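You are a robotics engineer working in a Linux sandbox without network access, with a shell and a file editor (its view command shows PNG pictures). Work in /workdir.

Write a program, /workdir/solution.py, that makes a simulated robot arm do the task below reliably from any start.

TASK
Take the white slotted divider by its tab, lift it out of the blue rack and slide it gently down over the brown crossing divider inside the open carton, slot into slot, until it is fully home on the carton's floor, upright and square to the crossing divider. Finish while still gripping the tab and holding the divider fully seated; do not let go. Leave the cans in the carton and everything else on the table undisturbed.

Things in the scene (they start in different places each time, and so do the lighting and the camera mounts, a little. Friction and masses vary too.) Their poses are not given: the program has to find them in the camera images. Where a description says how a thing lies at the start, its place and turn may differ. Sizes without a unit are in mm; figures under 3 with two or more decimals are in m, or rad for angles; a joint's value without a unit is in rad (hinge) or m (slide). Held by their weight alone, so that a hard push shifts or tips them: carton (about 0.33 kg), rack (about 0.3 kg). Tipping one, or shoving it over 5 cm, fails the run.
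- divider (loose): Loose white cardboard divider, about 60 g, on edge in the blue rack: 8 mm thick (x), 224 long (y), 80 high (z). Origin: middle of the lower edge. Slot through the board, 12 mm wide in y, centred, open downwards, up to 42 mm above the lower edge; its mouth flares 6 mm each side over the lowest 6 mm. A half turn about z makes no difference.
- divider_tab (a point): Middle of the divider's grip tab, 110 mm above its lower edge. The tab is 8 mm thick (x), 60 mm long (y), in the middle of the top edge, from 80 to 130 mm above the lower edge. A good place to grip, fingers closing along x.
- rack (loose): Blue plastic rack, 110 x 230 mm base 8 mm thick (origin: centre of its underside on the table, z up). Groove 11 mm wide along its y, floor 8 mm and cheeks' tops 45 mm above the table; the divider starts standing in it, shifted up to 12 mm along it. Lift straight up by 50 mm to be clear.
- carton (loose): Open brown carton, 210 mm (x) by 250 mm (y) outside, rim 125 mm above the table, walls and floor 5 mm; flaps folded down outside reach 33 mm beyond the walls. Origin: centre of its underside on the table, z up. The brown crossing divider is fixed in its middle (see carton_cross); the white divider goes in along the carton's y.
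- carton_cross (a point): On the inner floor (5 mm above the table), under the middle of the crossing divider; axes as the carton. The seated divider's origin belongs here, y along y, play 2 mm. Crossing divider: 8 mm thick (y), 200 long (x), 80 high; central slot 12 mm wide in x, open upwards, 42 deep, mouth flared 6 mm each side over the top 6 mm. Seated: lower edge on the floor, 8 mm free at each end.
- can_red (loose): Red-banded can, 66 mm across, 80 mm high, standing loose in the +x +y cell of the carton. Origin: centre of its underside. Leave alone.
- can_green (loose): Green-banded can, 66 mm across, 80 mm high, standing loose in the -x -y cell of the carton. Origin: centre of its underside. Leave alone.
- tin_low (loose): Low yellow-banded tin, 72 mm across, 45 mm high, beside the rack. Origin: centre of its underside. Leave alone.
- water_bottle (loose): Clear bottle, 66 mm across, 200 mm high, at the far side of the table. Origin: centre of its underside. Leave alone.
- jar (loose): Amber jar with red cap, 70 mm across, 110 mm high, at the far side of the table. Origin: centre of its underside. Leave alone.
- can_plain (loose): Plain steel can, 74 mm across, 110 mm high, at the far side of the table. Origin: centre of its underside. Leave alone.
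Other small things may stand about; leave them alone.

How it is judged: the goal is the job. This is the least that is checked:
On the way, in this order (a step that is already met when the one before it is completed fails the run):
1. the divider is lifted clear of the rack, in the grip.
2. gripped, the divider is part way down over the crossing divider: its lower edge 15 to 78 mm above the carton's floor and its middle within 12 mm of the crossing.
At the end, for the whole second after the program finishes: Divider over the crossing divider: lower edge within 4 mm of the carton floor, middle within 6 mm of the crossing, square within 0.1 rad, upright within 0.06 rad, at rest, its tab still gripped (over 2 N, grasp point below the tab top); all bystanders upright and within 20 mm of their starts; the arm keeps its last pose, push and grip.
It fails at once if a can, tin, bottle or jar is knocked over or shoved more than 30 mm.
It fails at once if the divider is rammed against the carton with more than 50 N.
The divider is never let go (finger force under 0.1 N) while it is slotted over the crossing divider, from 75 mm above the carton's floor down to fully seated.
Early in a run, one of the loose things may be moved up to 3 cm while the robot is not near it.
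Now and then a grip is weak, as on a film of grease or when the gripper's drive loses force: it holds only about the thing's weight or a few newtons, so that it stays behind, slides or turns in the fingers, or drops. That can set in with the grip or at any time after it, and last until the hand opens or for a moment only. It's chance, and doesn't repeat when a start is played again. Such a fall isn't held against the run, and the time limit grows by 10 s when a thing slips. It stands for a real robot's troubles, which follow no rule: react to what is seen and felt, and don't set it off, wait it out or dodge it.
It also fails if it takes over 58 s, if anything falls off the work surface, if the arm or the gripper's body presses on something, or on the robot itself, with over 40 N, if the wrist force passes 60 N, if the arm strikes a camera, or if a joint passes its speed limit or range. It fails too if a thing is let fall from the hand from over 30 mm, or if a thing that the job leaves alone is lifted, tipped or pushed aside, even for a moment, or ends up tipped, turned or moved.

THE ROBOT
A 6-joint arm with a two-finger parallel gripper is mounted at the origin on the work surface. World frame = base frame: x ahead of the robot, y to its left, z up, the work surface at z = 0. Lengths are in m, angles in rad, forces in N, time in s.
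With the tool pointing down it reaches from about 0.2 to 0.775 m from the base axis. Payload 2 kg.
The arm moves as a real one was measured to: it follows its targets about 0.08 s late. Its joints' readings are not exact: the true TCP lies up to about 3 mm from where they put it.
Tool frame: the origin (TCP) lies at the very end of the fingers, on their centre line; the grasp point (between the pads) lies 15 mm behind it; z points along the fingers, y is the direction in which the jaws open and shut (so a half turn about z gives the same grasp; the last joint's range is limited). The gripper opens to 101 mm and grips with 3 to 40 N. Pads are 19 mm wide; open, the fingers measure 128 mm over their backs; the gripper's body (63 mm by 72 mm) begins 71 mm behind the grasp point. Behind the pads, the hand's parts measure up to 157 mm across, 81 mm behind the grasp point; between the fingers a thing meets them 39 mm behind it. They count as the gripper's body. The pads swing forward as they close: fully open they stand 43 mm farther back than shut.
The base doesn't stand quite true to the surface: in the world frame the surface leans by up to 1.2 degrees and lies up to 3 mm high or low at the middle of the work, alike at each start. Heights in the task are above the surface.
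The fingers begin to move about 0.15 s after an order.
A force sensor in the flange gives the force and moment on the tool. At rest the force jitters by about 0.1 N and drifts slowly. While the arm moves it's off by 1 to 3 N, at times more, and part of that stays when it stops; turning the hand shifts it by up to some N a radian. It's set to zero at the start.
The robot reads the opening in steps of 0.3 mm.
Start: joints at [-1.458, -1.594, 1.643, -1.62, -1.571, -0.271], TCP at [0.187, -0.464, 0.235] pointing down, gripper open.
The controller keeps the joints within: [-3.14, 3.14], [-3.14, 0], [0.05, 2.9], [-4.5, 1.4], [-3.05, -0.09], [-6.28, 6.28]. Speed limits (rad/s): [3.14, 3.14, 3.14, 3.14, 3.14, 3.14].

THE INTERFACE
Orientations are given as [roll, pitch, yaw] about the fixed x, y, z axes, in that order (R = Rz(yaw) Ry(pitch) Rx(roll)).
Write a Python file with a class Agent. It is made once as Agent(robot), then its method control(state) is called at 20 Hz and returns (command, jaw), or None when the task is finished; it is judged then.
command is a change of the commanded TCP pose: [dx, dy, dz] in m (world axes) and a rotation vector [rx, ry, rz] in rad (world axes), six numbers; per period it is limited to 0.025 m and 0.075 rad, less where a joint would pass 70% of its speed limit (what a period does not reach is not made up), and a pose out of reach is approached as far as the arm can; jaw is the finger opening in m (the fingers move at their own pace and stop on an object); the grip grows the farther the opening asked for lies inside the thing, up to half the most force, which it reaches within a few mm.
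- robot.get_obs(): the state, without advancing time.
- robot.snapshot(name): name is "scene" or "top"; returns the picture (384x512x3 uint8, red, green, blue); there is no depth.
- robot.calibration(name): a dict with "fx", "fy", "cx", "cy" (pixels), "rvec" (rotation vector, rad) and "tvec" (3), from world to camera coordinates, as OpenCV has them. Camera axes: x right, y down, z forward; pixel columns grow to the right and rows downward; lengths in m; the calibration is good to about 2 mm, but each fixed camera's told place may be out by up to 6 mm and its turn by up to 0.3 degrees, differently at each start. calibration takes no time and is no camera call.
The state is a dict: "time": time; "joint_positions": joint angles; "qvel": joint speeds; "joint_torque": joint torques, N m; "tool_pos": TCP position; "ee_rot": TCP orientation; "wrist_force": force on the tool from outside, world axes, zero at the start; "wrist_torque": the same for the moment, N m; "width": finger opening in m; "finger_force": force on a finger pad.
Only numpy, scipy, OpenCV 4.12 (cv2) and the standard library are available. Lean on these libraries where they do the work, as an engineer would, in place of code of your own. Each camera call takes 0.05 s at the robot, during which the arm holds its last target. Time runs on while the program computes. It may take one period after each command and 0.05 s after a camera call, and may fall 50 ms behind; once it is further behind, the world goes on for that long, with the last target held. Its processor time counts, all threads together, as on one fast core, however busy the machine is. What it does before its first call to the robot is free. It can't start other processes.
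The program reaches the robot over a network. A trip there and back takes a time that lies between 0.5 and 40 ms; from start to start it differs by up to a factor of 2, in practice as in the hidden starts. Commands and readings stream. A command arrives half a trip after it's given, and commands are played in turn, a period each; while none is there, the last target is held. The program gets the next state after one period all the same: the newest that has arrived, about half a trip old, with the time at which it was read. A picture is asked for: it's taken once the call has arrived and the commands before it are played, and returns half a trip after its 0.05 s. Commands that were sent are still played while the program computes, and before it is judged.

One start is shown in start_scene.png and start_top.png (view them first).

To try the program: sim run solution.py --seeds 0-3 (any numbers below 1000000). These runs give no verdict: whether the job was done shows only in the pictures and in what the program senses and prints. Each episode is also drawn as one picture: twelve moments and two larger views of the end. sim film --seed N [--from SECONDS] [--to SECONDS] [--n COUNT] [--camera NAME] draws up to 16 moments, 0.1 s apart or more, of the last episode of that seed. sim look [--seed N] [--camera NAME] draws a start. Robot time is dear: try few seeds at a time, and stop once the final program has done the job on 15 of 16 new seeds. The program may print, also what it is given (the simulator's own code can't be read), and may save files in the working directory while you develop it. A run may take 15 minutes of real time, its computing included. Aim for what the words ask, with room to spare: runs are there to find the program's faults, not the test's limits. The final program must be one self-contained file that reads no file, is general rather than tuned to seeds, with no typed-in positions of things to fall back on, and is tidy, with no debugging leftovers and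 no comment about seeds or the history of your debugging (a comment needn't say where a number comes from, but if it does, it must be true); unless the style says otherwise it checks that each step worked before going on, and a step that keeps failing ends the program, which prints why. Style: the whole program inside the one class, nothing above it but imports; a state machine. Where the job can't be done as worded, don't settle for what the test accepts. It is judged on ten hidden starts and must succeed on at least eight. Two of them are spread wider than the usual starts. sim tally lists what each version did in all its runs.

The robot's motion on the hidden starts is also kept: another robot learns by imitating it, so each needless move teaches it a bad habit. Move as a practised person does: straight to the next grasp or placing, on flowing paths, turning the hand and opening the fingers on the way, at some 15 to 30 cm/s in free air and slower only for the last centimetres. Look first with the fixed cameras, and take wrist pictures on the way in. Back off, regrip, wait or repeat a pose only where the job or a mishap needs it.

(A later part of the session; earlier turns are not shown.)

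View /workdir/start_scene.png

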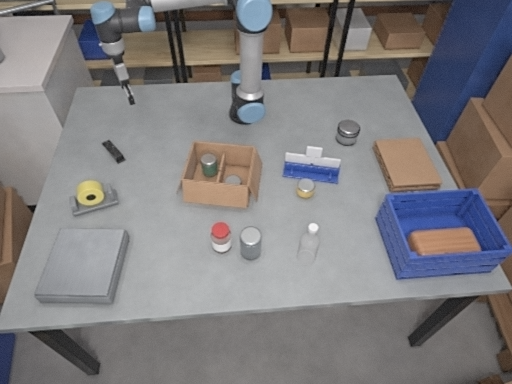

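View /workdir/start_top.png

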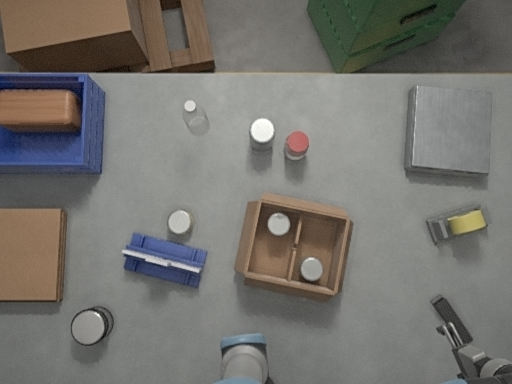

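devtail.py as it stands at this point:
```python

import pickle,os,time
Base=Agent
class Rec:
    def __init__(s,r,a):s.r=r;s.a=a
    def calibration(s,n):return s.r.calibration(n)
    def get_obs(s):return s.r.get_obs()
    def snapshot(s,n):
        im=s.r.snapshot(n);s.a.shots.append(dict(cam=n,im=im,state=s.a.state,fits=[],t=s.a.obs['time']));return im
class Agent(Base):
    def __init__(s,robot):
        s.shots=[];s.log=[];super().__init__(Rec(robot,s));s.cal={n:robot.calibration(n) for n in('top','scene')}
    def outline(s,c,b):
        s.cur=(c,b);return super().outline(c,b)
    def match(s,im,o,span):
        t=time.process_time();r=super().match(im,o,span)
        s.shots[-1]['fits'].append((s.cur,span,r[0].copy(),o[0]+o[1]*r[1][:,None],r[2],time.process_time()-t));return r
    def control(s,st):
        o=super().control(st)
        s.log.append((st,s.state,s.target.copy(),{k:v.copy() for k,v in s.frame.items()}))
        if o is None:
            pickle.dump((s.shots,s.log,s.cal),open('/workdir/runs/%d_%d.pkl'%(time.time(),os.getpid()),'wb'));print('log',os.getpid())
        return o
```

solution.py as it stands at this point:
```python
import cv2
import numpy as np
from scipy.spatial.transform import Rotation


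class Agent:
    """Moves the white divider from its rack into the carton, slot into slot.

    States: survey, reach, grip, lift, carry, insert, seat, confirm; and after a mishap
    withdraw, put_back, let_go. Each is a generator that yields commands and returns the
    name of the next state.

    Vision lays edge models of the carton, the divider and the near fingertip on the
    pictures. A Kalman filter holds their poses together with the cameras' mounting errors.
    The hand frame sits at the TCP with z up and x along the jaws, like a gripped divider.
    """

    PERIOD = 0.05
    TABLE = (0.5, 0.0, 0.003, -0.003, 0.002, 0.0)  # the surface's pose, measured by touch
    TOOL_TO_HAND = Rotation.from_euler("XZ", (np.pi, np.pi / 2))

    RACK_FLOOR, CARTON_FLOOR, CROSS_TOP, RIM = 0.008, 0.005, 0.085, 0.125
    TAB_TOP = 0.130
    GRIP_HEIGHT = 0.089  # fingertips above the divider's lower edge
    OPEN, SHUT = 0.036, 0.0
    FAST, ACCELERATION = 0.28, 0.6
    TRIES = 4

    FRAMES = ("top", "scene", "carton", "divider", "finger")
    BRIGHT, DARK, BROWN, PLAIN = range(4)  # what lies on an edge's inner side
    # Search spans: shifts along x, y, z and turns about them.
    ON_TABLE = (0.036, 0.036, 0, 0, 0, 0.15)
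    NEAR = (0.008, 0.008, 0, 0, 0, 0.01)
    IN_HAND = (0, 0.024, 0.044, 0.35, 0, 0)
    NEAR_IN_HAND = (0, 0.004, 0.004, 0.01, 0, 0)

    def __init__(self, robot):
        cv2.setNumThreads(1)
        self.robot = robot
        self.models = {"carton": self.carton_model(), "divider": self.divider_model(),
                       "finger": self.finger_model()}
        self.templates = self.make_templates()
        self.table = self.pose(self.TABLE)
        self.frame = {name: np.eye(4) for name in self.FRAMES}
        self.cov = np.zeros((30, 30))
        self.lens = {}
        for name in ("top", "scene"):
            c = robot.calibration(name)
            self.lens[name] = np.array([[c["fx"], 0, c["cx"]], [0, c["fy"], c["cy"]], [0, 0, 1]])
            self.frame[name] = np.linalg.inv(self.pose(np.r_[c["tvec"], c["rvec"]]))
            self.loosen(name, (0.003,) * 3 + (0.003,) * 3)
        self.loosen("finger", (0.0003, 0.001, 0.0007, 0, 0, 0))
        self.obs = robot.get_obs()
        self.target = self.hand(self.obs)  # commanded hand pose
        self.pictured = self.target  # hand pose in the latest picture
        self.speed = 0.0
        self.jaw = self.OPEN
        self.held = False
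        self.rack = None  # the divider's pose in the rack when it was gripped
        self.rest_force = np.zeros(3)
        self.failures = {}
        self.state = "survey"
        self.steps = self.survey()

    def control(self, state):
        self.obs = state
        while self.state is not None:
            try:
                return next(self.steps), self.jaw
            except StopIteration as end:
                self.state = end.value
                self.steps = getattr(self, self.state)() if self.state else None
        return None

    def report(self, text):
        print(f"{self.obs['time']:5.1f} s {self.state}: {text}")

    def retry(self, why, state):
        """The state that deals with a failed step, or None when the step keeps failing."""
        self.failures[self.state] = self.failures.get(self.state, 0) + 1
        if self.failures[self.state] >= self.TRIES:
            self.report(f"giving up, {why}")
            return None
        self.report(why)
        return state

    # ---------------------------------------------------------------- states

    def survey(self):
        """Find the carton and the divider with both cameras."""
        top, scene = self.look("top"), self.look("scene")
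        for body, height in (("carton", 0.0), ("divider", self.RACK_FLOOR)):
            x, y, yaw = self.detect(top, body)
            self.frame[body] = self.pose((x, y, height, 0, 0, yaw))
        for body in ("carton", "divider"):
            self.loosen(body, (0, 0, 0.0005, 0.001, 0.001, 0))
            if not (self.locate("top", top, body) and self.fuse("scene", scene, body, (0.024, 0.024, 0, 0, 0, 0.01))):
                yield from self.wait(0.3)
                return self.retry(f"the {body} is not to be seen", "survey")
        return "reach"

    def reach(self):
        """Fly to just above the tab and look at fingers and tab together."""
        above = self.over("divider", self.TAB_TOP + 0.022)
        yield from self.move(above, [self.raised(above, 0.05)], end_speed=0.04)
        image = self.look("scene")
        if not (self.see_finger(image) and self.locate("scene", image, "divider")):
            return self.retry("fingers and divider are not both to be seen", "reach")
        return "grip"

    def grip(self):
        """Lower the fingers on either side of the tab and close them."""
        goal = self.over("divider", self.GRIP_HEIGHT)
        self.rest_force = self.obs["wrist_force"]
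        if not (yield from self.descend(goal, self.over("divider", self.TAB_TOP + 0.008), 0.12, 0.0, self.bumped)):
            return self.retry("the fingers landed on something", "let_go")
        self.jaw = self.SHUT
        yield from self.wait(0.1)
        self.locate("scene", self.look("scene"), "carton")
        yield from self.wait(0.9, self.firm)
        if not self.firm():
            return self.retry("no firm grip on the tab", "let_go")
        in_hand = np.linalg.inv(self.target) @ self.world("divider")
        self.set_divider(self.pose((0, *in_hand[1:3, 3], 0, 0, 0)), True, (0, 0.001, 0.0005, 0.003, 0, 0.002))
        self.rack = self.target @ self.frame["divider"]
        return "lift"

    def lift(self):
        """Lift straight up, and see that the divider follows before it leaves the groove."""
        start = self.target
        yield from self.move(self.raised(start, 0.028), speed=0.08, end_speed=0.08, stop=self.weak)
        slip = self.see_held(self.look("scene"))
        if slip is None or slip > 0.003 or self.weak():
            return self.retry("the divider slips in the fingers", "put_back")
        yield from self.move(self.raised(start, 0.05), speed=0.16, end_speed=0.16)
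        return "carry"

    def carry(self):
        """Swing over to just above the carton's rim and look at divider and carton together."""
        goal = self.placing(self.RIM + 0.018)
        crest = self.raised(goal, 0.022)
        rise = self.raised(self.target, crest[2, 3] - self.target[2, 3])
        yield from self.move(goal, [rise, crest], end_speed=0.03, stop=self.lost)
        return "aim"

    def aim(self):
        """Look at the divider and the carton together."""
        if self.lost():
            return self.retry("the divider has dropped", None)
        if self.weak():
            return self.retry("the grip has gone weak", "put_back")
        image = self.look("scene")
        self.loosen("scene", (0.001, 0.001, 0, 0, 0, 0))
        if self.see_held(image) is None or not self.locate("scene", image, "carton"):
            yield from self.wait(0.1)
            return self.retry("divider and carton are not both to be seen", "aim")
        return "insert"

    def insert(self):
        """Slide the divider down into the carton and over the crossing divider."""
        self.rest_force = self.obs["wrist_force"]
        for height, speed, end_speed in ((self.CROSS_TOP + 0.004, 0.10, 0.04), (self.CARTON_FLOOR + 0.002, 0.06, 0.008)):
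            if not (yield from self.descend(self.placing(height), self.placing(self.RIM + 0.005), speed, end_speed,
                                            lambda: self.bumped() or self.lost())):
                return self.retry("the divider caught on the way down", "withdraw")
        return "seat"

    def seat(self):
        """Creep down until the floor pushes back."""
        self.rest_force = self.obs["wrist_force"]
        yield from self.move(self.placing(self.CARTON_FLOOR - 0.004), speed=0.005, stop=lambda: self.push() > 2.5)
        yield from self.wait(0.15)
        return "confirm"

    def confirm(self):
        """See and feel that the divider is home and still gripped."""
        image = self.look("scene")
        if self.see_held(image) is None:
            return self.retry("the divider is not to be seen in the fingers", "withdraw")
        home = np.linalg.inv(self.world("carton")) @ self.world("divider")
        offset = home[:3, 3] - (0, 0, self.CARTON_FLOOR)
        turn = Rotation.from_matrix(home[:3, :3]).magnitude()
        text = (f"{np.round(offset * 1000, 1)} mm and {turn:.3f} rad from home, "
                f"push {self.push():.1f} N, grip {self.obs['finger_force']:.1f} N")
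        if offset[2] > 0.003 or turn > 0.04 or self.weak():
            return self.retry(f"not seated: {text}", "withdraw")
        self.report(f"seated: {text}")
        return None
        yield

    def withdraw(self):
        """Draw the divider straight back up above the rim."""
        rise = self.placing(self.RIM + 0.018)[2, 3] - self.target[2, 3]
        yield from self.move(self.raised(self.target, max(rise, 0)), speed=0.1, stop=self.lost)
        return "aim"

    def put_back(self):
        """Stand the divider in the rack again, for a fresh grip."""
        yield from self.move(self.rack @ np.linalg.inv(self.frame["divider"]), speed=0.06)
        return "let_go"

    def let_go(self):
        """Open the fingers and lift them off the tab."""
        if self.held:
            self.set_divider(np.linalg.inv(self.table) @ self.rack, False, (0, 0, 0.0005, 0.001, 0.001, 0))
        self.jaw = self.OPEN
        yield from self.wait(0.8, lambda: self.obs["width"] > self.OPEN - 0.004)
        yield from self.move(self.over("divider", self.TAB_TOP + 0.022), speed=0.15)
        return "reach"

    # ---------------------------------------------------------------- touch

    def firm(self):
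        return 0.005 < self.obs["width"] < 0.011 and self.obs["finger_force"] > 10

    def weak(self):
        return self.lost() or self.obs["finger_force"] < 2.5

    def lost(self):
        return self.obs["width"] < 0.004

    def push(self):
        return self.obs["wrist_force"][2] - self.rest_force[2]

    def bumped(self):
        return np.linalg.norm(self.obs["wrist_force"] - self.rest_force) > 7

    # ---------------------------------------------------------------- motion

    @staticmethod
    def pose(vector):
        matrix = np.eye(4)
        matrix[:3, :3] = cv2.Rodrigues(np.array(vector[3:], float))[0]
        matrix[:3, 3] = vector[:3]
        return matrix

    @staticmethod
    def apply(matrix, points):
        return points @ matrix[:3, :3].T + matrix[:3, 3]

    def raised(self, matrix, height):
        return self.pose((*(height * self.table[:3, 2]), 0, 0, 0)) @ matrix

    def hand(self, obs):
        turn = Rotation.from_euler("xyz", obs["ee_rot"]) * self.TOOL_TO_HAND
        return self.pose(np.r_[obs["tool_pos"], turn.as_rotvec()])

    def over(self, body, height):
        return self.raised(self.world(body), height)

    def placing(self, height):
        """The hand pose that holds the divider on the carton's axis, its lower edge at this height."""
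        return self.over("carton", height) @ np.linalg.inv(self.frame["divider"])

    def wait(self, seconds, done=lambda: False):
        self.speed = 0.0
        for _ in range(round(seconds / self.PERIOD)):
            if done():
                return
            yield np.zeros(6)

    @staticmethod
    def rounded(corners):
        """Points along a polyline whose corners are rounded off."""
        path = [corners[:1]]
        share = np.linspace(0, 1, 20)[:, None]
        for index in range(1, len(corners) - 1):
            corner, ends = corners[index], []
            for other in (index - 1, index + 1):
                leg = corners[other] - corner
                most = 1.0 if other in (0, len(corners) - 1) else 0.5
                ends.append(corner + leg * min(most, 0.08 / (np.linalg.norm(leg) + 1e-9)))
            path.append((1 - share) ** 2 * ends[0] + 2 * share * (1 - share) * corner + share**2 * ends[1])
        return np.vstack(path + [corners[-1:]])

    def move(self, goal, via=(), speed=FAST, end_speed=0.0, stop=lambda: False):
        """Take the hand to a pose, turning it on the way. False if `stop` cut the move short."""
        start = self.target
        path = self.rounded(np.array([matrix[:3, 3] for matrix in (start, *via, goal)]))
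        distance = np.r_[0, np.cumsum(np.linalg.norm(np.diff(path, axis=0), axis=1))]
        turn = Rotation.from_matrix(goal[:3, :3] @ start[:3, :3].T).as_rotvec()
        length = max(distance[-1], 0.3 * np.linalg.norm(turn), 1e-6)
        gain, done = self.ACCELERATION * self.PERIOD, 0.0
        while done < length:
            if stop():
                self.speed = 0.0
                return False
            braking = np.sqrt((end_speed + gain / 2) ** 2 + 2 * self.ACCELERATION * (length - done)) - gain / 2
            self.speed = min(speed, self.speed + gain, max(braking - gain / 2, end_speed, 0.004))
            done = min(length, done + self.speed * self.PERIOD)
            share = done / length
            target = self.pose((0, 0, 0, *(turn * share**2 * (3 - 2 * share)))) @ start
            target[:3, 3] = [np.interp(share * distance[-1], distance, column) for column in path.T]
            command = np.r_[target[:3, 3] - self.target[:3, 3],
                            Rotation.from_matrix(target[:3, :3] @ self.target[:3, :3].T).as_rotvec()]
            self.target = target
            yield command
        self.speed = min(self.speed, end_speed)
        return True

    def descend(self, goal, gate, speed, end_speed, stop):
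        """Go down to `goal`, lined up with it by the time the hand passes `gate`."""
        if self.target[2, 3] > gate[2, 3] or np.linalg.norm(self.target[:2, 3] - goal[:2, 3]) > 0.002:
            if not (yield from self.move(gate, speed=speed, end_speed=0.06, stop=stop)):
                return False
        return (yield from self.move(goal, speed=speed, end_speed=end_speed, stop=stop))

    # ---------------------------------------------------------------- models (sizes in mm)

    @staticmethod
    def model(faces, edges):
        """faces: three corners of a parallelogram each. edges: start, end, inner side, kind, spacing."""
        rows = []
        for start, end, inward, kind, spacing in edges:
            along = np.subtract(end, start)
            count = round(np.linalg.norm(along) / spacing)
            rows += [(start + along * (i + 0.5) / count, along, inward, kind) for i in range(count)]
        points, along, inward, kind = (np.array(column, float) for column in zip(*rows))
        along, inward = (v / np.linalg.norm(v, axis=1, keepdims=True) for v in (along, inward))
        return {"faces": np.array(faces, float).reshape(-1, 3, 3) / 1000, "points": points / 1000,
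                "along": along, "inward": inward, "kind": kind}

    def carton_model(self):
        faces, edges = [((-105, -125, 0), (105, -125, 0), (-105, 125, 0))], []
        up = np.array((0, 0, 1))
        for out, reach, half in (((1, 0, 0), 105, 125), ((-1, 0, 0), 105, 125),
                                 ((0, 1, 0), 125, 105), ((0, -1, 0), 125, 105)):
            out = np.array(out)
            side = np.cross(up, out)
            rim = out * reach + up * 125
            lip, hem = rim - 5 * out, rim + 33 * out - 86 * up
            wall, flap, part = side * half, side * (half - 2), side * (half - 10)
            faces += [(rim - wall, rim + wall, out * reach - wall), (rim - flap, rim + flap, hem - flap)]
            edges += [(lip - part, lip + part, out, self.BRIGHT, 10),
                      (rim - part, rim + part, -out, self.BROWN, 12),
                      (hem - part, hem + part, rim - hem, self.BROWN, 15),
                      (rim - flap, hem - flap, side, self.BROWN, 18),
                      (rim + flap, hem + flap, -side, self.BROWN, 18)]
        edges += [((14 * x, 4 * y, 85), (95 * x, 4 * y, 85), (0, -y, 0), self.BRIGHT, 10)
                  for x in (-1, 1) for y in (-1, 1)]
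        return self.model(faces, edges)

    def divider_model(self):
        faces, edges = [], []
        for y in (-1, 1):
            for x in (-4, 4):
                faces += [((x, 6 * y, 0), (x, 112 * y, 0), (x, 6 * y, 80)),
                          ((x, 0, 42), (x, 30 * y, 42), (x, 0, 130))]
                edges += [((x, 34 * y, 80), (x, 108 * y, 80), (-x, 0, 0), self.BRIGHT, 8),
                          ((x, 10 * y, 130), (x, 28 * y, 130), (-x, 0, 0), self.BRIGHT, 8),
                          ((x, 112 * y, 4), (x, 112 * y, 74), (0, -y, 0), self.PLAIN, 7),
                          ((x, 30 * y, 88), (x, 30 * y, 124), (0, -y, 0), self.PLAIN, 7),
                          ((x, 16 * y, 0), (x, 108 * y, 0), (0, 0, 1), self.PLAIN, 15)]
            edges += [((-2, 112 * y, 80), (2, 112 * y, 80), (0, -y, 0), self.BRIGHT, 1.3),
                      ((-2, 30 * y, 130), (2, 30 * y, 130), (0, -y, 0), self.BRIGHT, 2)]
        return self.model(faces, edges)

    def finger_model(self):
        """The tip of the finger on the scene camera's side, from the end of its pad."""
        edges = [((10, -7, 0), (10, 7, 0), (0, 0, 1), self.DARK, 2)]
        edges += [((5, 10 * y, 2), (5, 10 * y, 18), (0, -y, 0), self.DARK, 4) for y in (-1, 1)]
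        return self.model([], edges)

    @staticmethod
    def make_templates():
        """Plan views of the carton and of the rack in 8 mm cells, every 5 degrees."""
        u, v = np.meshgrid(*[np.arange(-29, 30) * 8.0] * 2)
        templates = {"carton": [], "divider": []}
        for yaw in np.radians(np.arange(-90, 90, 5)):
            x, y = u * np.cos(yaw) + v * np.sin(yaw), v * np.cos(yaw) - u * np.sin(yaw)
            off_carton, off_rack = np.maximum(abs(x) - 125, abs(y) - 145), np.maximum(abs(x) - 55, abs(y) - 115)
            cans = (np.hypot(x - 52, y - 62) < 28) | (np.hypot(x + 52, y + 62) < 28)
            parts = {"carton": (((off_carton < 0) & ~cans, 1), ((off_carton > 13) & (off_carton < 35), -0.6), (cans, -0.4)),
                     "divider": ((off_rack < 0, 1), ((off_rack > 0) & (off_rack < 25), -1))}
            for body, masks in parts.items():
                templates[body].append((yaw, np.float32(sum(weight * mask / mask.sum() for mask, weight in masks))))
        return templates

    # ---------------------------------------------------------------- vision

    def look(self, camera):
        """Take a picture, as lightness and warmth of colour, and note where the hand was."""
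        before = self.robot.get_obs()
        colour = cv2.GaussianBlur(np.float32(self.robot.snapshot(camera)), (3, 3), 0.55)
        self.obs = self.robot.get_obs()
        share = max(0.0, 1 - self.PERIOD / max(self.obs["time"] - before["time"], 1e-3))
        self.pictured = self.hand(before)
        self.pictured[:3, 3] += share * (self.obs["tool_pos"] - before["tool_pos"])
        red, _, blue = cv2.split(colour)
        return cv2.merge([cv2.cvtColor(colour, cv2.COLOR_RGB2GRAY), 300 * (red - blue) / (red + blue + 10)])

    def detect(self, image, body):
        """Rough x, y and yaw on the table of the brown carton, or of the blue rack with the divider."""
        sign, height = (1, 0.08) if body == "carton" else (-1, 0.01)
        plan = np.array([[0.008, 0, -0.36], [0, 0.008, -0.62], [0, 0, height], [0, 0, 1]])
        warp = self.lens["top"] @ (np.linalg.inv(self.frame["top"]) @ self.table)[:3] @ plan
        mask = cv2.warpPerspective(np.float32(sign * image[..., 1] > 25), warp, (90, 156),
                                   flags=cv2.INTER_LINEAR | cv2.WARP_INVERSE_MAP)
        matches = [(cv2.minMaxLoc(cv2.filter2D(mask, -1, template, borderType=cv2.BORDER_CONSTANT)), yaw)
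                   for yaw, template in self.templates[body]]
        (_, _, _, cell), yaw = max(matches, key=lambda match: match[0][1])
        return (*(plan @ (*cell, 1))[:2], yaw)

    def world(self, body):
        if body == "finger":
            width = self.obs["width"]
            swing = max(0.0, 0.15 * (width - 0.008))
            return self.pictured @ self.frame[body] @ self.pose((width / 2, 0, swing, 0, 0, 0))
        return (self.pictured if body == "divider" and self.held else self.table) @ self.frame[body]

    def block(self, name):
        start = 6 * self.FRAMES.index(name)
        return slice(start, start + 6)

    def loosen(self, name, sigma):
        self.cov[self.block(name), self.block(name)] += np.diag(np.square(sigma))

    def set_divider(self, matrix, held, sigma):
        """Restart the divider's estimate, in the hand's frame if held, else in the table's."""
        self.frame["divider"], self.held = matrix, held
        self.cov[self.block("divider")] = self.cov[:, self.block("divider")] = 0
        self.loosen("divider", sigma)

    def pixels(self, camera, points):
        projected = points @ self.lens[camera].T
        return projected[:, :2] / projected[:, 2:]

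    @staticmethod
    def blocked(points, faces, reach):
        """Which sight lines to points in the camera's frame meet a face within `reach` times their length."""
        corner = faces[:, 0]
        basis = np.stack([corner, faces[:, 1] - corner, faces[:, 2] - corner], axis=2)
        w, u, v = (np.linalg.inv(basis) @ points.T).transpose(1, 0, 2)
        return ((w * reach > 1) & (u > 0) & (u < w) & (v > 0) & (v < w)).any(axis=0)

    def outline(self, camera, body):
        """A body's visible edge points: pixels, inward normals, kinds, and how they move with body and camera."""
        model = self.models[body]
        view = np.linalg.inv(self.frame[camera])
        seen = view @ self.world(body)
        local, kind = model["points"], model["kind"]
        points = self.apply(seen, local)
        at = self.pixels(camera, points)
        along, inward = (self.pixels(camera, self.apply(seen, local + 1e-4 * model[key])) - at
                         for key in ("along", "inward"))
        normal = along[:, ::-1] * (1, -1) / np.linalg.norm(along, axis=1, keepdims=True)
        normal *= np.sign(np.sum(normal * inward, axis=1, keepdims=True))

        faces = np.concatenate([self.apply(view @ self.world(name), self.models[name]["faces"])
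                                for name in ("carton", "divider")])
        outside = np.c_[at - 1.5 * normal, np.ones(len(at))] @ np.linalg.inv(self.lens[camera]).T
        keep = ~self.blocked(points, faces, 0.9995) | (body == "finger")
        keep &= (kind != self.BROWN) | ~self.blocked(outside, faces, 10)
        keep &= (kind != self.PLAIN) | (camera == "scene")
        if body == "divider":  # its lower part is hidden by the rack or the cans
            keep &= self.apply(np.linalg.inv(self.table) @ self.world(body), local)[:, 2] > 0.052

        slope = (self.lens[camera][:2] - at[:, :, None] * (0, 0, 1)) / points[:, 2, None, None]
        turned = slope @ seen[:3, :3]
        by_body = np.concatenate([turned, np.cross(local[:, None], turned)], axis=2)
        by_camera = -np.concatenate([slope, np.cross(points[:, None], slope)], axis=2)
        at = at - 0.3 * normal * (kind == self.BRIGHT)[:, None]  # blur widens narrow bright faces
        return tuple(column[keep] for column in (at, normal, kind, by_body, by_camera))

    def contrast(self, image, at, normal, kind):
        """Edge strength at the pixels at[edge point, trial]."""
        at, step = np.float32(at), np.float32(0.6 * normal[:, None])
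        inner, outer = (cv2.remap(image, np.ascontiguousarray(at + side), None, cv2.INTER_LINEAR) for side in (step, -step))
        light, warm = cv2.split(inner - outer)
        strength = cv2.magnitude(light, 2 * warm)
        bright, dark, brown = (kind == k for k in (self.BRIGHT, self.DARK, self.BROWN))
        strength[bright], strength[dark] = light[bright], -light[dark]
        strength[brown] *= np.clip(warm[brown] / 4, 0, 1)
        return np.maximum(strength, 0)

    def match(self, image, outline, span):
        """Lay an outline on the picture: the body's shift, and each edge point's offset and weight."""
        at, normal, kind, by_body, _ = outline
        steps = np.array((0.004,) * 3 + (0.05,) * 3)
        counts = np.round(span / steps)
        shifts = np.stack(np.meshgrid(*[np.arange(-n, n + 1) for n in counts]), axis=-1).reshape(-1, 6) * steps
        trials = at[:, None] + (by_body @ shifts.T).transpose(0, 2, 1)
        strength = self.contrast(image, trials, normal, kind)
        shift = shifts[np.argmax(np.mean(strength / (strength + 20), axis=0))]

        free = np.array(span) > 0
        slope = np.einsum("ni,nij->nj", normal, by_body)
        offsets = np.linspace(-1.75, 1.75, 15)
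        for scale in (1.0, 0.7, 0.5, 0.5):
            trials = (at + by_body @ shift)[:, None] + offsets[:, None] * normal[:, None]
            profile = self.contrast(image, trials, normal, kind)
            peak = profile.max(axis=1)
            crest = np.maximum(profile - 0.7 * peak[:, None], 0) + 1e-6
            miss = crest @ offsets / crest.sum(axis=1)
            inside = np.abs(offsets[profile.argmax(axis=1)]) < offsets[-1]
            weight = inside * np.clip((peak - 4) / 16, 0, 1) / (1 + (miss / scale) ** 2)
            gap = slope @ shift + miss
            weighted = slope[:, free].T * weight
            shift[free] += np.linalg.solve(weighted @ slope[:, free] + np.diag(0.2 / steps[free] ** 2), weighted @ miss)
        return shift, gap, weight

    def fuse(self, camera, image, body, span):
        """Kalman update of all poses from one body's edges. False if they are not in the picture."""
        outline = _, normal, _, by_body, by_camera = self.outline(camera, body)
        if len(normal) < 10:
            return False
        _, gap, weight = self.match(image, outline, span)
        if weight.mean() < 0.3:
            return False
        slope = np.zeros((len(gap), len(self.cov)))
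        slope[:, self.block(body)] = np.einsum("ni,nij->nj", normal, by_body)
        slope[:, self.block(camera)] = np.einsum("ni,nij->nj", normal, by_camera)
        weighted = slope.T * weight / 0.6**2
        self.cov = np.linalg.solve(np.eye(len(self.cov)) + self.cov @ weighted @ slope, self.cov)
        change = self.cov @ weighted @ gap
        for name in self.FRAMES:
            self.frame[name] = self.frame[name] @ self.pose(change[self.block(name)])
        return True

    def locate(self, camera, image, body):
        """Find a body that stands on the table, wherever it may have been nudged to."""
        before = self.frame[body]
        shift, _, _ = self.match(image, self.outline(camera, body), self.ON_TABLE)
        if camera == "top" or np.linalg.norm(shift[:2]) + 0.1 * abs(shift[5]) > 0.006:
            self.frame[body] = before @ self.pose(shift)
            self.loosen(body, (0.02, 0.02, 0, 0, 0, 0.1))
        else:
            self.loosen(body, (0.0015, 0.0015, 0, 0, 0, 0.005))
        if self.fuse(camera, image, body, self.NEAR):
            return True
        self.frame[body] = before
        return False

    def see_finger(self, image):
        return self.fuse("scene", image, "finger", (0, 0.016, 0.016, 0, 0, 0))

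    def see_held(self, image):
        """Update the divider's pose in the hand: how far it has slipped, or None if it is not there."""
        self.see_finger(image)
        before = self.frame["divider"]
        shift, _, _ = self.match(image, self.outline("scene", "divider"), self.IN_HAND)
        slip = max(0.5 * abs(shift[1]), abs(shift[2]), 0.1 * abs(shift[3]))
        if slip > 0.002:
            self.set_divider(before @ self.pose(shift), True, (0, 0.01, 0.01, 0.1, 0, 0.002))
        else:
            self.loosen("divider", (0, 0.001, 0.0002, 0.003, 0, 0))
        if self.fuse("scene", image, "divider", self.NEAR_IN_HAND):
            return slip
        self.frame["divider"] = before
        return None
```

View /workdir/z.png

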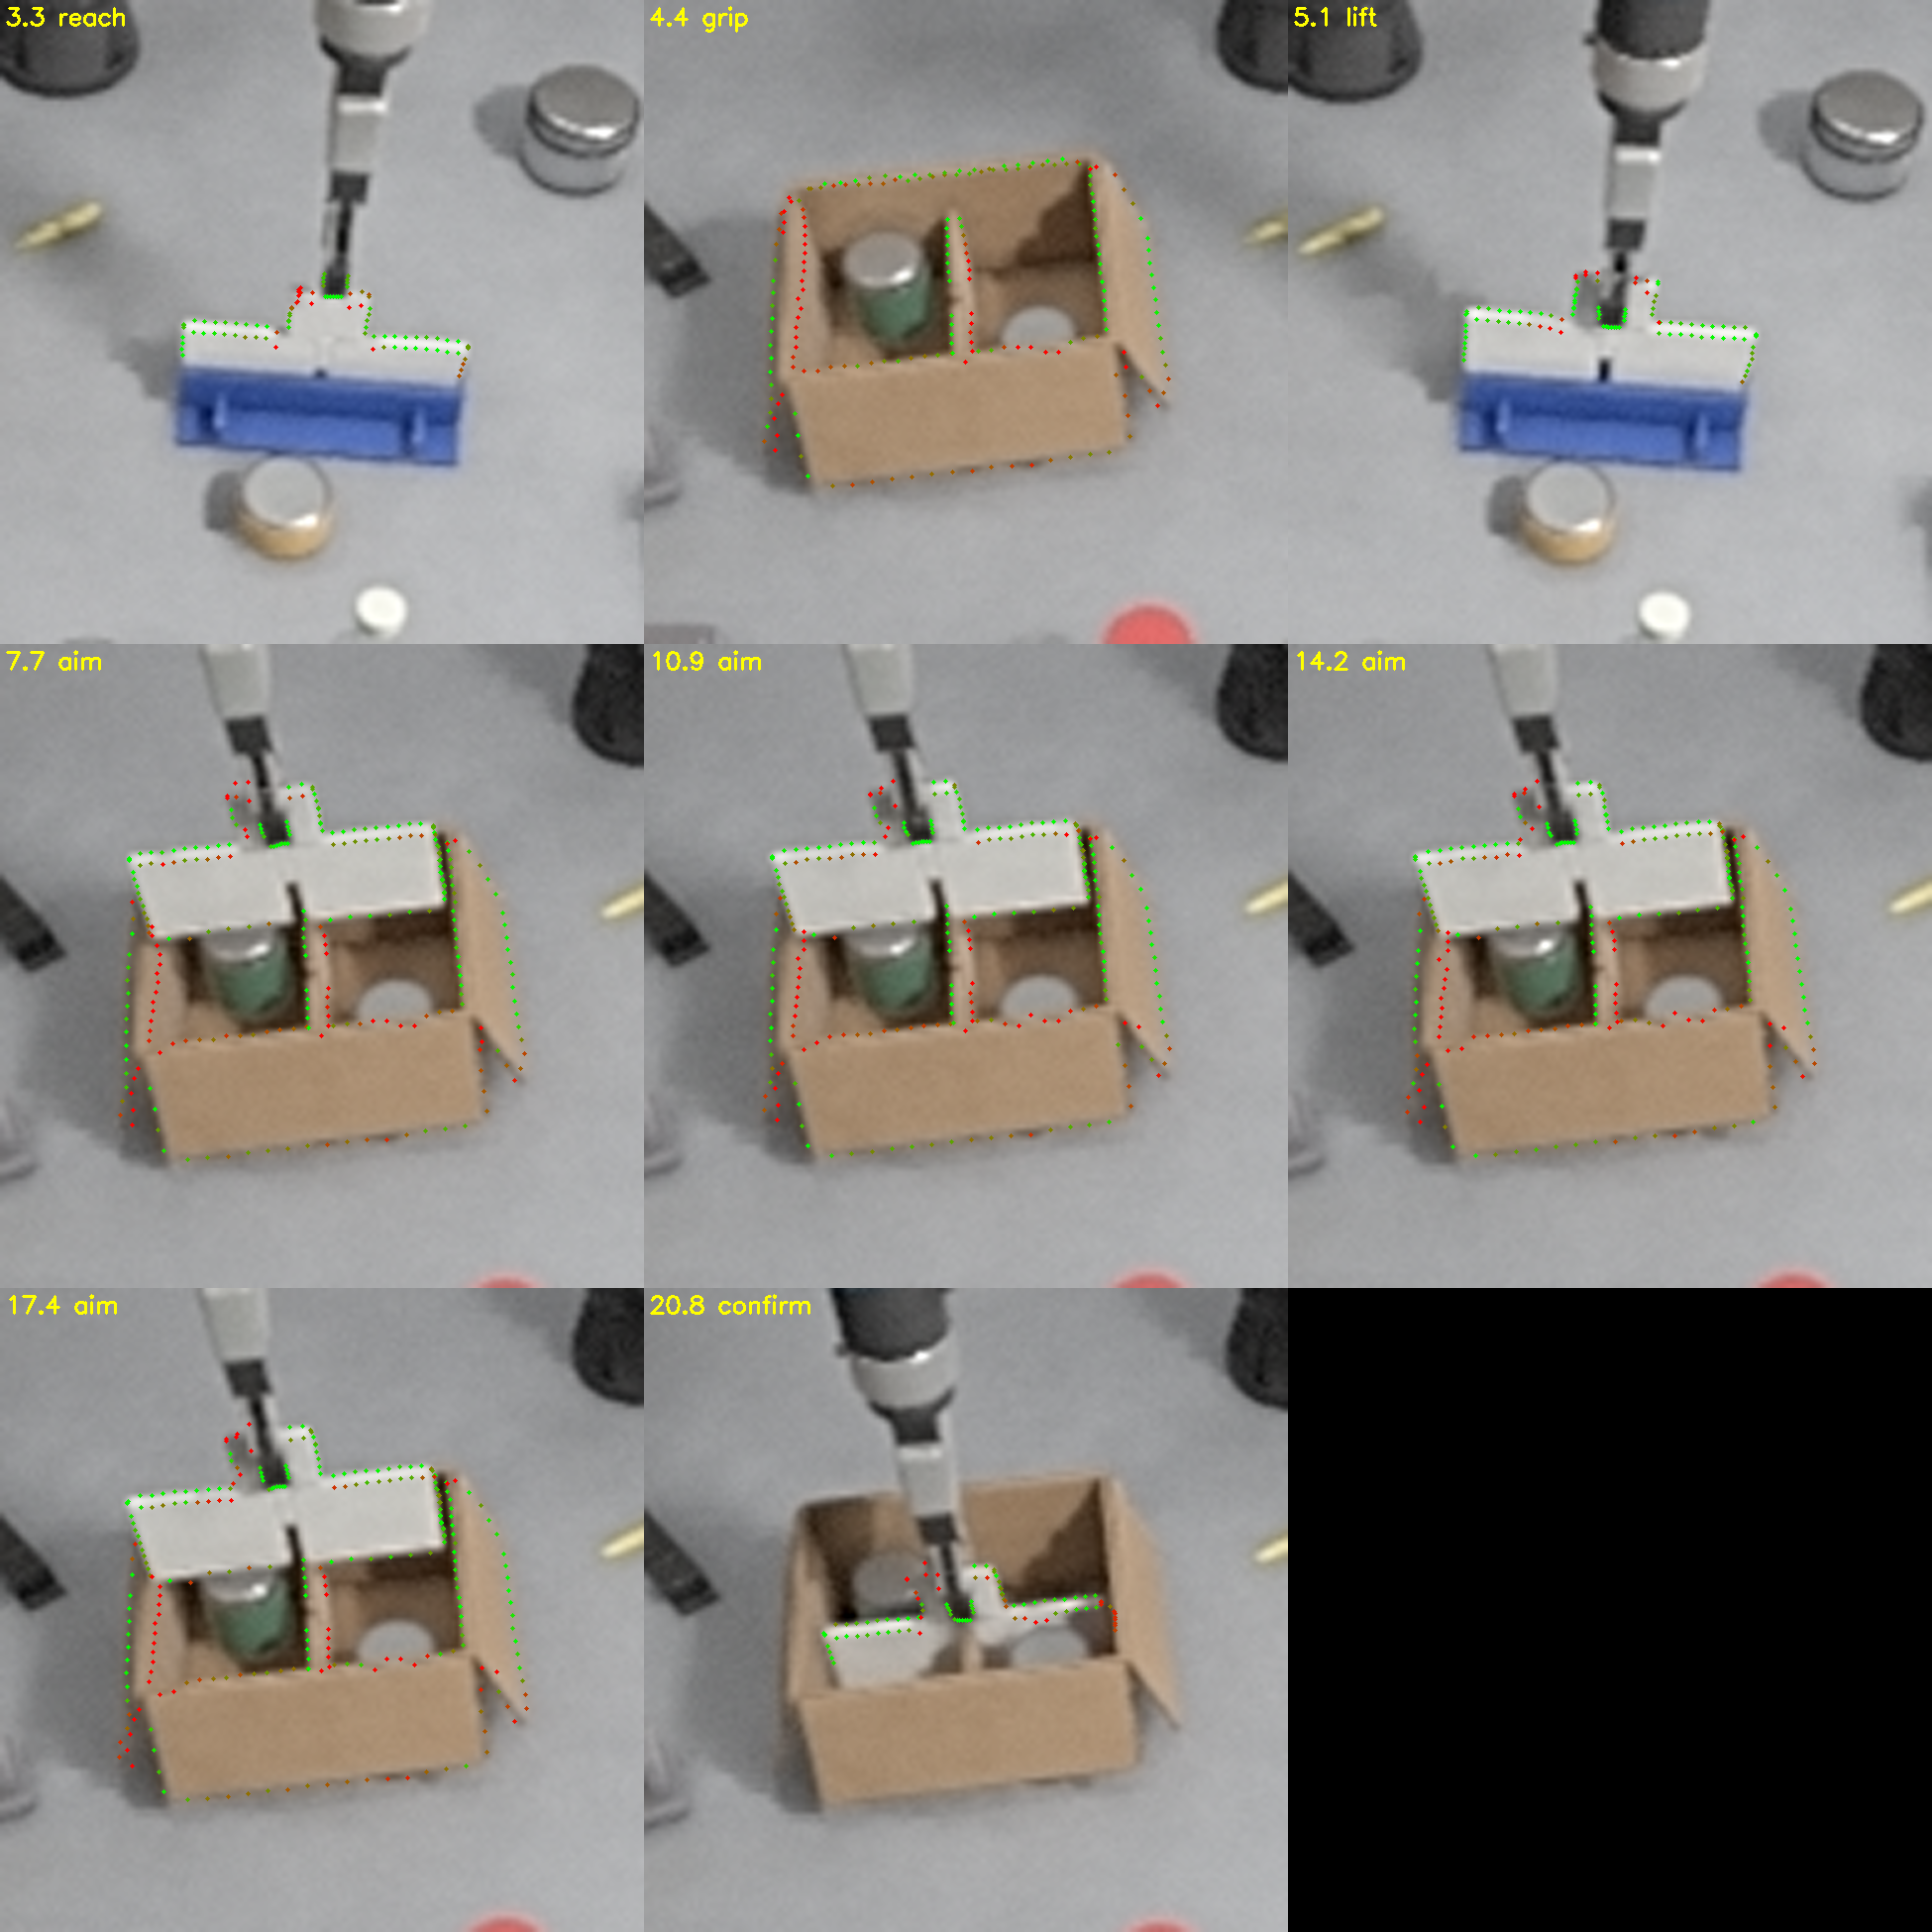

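```bash
cd /workdir; python3 - <<'E'
s=open('solution.py').read()
def between(a,b,new):
    global s
    i=s.index(a);j=s.index(b,i);s=s[:i]+new+s[j:]
between('    def insert(self):','    def confirm(self):','''    def insert(self):
        """Slide the divider down, giving way to sideways forces, until something pushes back."""
        yield from self.move(self.placing(self.RIM + 0.004), speed=0.09, end_speed=0.09, stop=self.lost)
        self.rest = self.obs
        height, give = self.RIM + 0.004 - self.CARTON_FLOOR, np.zeros(3)
        pressing = 0
        while height > -0.004 and not self.lost():
            push = self.push()
            pressing = pressing + 1 if push > 2.5 else 0
            if push > 14 or pressing > (0 if height < 0.003 else 12):
                break
            height -= np.interp(height, *self.SLIDE_SPEEDS) * np.clip(1.3 - push / 5, 0, 1) * self.PERIOD
            force = self.side_force()
            give += np.clip(0.00025 * (force - np.clip(force, -0.4, 0.4)), -0.0008, 0.0008)
            give = np.clip(give, -0.008, 0.008)
            target = self.placing(self.CARTON_FLOOR + height)
            target[:3, 3] += give
            yield self.command(target)
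        yield from self.wait(0.15)
        return "confirm"

''')
between('    def push(self):','    # ---------------------------------------------------------------- motion','''    def push(self):
        return self.obs["wrist_force"][2] - self.rest["wrist_force"][2]

    def side_force(self):
        """Level force on the divider, from the wrist moment, which is far steadier than the force."""
        return np.cross((0, 0, 1), self.obs["wrist_torque"] - self.rest["wrist_torque"]) / self.LEVER

    def bumped(self):
        return np.linalg.norm(self.obs["wrist_force"] - self.rest["wrist_force"]) > 7

''')
between('        gain, done = self.ACC','    def descend','''        along = np.linspace(0, length, 200)
        speeds = np.minimum(speed, np.sqrt(np.minimum(self.speed**2 + 2 * self.ACCELERATION * along,
                                                      end_speed**2 + 2 * self.ACCELERATION * along[::-1])))
        times = np.r_[0, np.cumsum(2 * along[1] / (speeds[1:] + speeds[:-1]))]
        periods = max(1, round(times[-1] / self.PERIOD))
        for share in np.interp(np.linspace(0, times[-1], periods + 1)[1:], times, along / length):
            if stop():
                self.speed = 0.0
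                return False
            target = self.pose((0, 0, 0, *(turn * share**2 * (3 - 2 * share)))) @ start
            target[:3, 3] = [np.interp(share * distance[-1], distance, column) for column in path.T]
            yield self.command(target)
        self.speed = speeds[-1]
        return True

    def command(self, target):
        step = target[:3, 3] - self.target[:3, 3]
        turn = Rotation.from_matrix(target[:3, :3] @ self.target[:3, :3].T).as_rotvec()
        self.target = target
        return np.r_[step, turn]

''')
s=s.replace('self.rest_force = np.zeros(3)','self.rest = self.obs  # readings from before the next contact').replace('self.rest_force = self.obs["wrist_force"]','self.rest = self.obs')
s=s.replace('''    TRIES = 4
''','''    # Speed by height above the floor: slow where the slots' flares engage and at the floor.
    SLIDE_SPEEDS = ((0.001, 0.004, 0.014, 0.026, 0.031, 0.039, 0.055, 0.08),
                    (0.005, 0.02, 0.055, 0.055, 0.03, 0.03, 0.07, 0.09))
    LEVER = 0.33  # from the force sensor to the slot
    TRIES = 4
''')
s=s.replace("if slip > 0.002:","if slip > 0.0035:").replace("slip > 0.003 or","slip > 0.004 or")
open('solution.py','w').write(s)
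d=open('devtail.py').read()
d=d.replace("    def outline(s","""    def look(s,c):
        r=super().look(c);s.shots[-1].update(pictured=s.pictured.copy(),obs=s.obs,target=s.target.copy());return r
    def outline(s""").replace("(s.shots,s.log,s.cal)","(s.shots,s.log,dict(s.cal,truth=getattr(s,'truth',None)))")
open('devtail.py','w').write(d)
E
cat > probetail.py <<'E'
Dev=Agent
class Agent(Dev):
    def confirm(s):
        r=yield from super().confirm()
        if r is None and not s.lost():
            print('give',np.round((s.target-s.placing(.005))[:3,3]*1000,1))
            seat=s.hand(s.obs)
            base=s.raised(s.target,.004);yield from s.move(base,speed=.02);yield from s.wait(.3)
            s.rest=s.obs;mid=np.zeros(3)
            for ax in (0,1):
                e=base[:3,ax];ends=[]
                for sg in (1,-1):
                    g=base.copy();g[:3,3]+=sg*e*.007
                    yield from s.move(g,speed=.004,stop=lambda:-sg*s.side_force()@e>.7)
                    ends.append((s.obs['tool_pos']-base[:3,3])@e)
                print('play',np.round(np.array(ends)*1000,1))
                base=base.copy();base[:3,3]+=e*np.mean(ends);yield from s.move(base,speed=.02);yield from s.wait(.2)
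            s.truth=base.copy();s.truth[:3,3]+=base[:3,2]*((seat-base)[:3,3]@base[:3,2])
        return r
E
cat solution.py devtail.py probetail.py > dev.py; sim run dev.py --seeds 3-14 | grep -v drawn
```

```text
seed 3: ran (16.52 s, 0.15 s of it while the program computed)
  peaks (forces smoothed over 0.04 s; joint_speed as a share of its limit): {'wrist_N': 8.04, 'joint_speed': 0.36}
  printed:
     10.4 s confirm: seated: [ 0.   1.5 -0.2] mm and 0.001 rad from home, push 7.6 N, grip 18.1 N
    give [-0.2  1.4 -0.6]
    play [ 0.6 -3.7]
    play [ 2.9 -1.6]
    log 16594
seed 4: ran (15.21 s, 0.14 s of it while the program computed)
  peaks (forces smoothed over 0.04 s; joint_speed as a share of its limit): {'wrist_N': 5.99, 'joint_speed': 0.38}
  printed:
      9.2 s confirm: seated: [ 0.2  0.3 -0. ] mm and 0.002 rad from home, push 6.4 N, grip 19.5 N
    give [ 0.1  0.5 -0.4]
    play [ 0.6 -3.7]
    play [ 2.4 -2.1]
    log 16596
seed 5: ran (17.36 s, 0.14 s of it while the program computed)
  peaks (forces smoothed over 0.04 s; joint_speed as a share of its limit): {'wrist_N': 6.11, 'joint_speed': 0.38}
  printed:
     10.4 s confirm: seated: [ 0.3 -0.9  0.2] mm and 0.002 rad from home, push 6.1 N, grip 18.4 N
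    give [-0.1 -0.7 -0.2]
    play [ 3.4 -0.8]
    play [ 3.  -1.5]
    log 16597
seed 6: ran (15.5 s, 0.14 s of it while the program computed)
  peaks (forces smoothed over 0.04 s; joint_speed as a share of its limit): {'wrist_N': 6.06, 'joint_speed': 0.36}
  printed:
      9.1 s confirm: seated: [ 0.1  0.4 -0.2] mm and 0.003 rad from home, push 6.4 N, grip 18.6 N
    give [-0.2  0.3 -0.6]
    play [ 2.6 -1.7]
    play [ 1.8 -2.7]
    log 16601
seed 7: ran (16.78 s, 0.12 s of it while the program computed)
  peaks (forces smoothed over 0.04 s; joint_speed as a share of its limit): {'wrist_N': 6.87, 'joint_speed': 0.23}
  printed:
     10.4 s confirm: seated: [-0.   0.5 -0.6] mm and 0.001 rad from home, push 6.3 N, grip 18.1 N
    give [-0.2  0.6 -1. ]
    play [ 1.2 -3.1]
    play [ 2.8 -1.8]
    log 17739
seed 8: ran (15.49 s, 0.12 s of it while the program computed)
  peaks (forces smoothed over 0.04 s; joint_speed as a share of its limit): {'wrist_N': 7.6, 'joint_speed': 0.33}
  printed:
      9.4 s confirm: seated: [ 1.2 -1.5  0.6] mm and 0.004 rad from home, push 7.1 N, grip 18.2 N
    give [ 1.2 -1.7  0.1]
    play [ 0.9 -3.3]
    play [ 1.8 -2.8]
    log 17742
seed 9: ran (17.16 s, 0.14 s of it while the program computed)
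  peaks (forces smoothed over 0.04 s; joint_speed as a share of its limit): {'wrist_N': 8.96, 'joint_speed': 0.28}
  printed:
     11.1 s confirm: seated: [0.7 0.8 0.2] mm and 0.001 rad from home, push 8.9 N, grip 18.4 N
    give [ 0.3  0.9 -0.2]
    play [ 1.6 -2.7]
    play [ 1.7 -2.8]
    log 17768
seed 10: ran (18.14 s, 0.12 s of it while the program computed)
  peaks (forces smoothed over 0.04 s; joint_speed as a share of its limit): {'wrist_N': 1.97, 'joint_speed': 0.3}
  printed:
     10.0 s confirm: seated: [ 0.2 -0.4  0.3] mm and 0.002 rad from home, push 2.0 N, grip 15.1 N
    give [-0.  -0.6  0.2]
    play [ 1.4 -2.9]
    play [ 5.2 -3.5]
    log 17821
seed 11: ran (15.12 s, 0.11 s of it while the program computed)
  peaks (forces smoothed over 0.04 s; joint_speed as a share of its limit): {'wrist_N': 7.2, 'joint_speed': 0.44}
  printed:
      8.5 s confirm: seated: [0.5 0.2 0.8] mm and 0.001 rad from home, push 6.7 N, grip 18.3 N
    give [0.2 0.2 0.3]
    play [ 3.2 -1. ]
    play [ 2.  -2.5]
    log 19307
seed 12: ran (16.99 s, 0.12 s of it while the program computed)
  peaks (forces smoothed over 0.04 s; joint_speed as a share of its limit): {'wrist_N': 6.13, 'joint_speed': 0.35}
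  printed:
     10.2 s confirm: seated: [-0.1  3.5 -0.1] mm and 0.005 rad from home, push 5.4 N, grip 18.1 N
    give [ 0.5  3.7 -0.5]
    play [ 3.8 -0.4]
    play [ 2.  -2.6]
    log 19310
seed 13: ran (25.33 s, 0.12 s of it while the program computed)
  peaks (forces smoothed over 0.04 s; joint_speed as a share of its limit): {'wrist_N': 4.51, 'joint_speed': 0.36}
  printed:
      5.4 s lift: the divider slips in the fingers
     15.1 s confirm: seated: [ 0.4 -2.8  0.1] mm and 0.007 rad from home, push 1.0 N, grip 7.0 N
    give [-0.2 -3.4  0.1]
    play [ 2.8 -1.6]
    play [ 6.6 -6.7]
    log 19414
seed 14: ran (16.07 s, 0.11 s of it while the program computed)
  peaks (forces smoothed over 0.04 s; joint_speed as a share of its limit): {'wrist_N': 9.21, 'joint_speed': 0.22}
  printed:
     10.0 s confirm: seated: [0.3 0.6 0.5] mm and 0.001 rad from home, push 9.2 N, grip 18.6 N
    give [-0.1  0.8  0. ]
    play [ 1.6 -2.8]
    play [ 1.5 -3. ]
    log 19948
12 run
```

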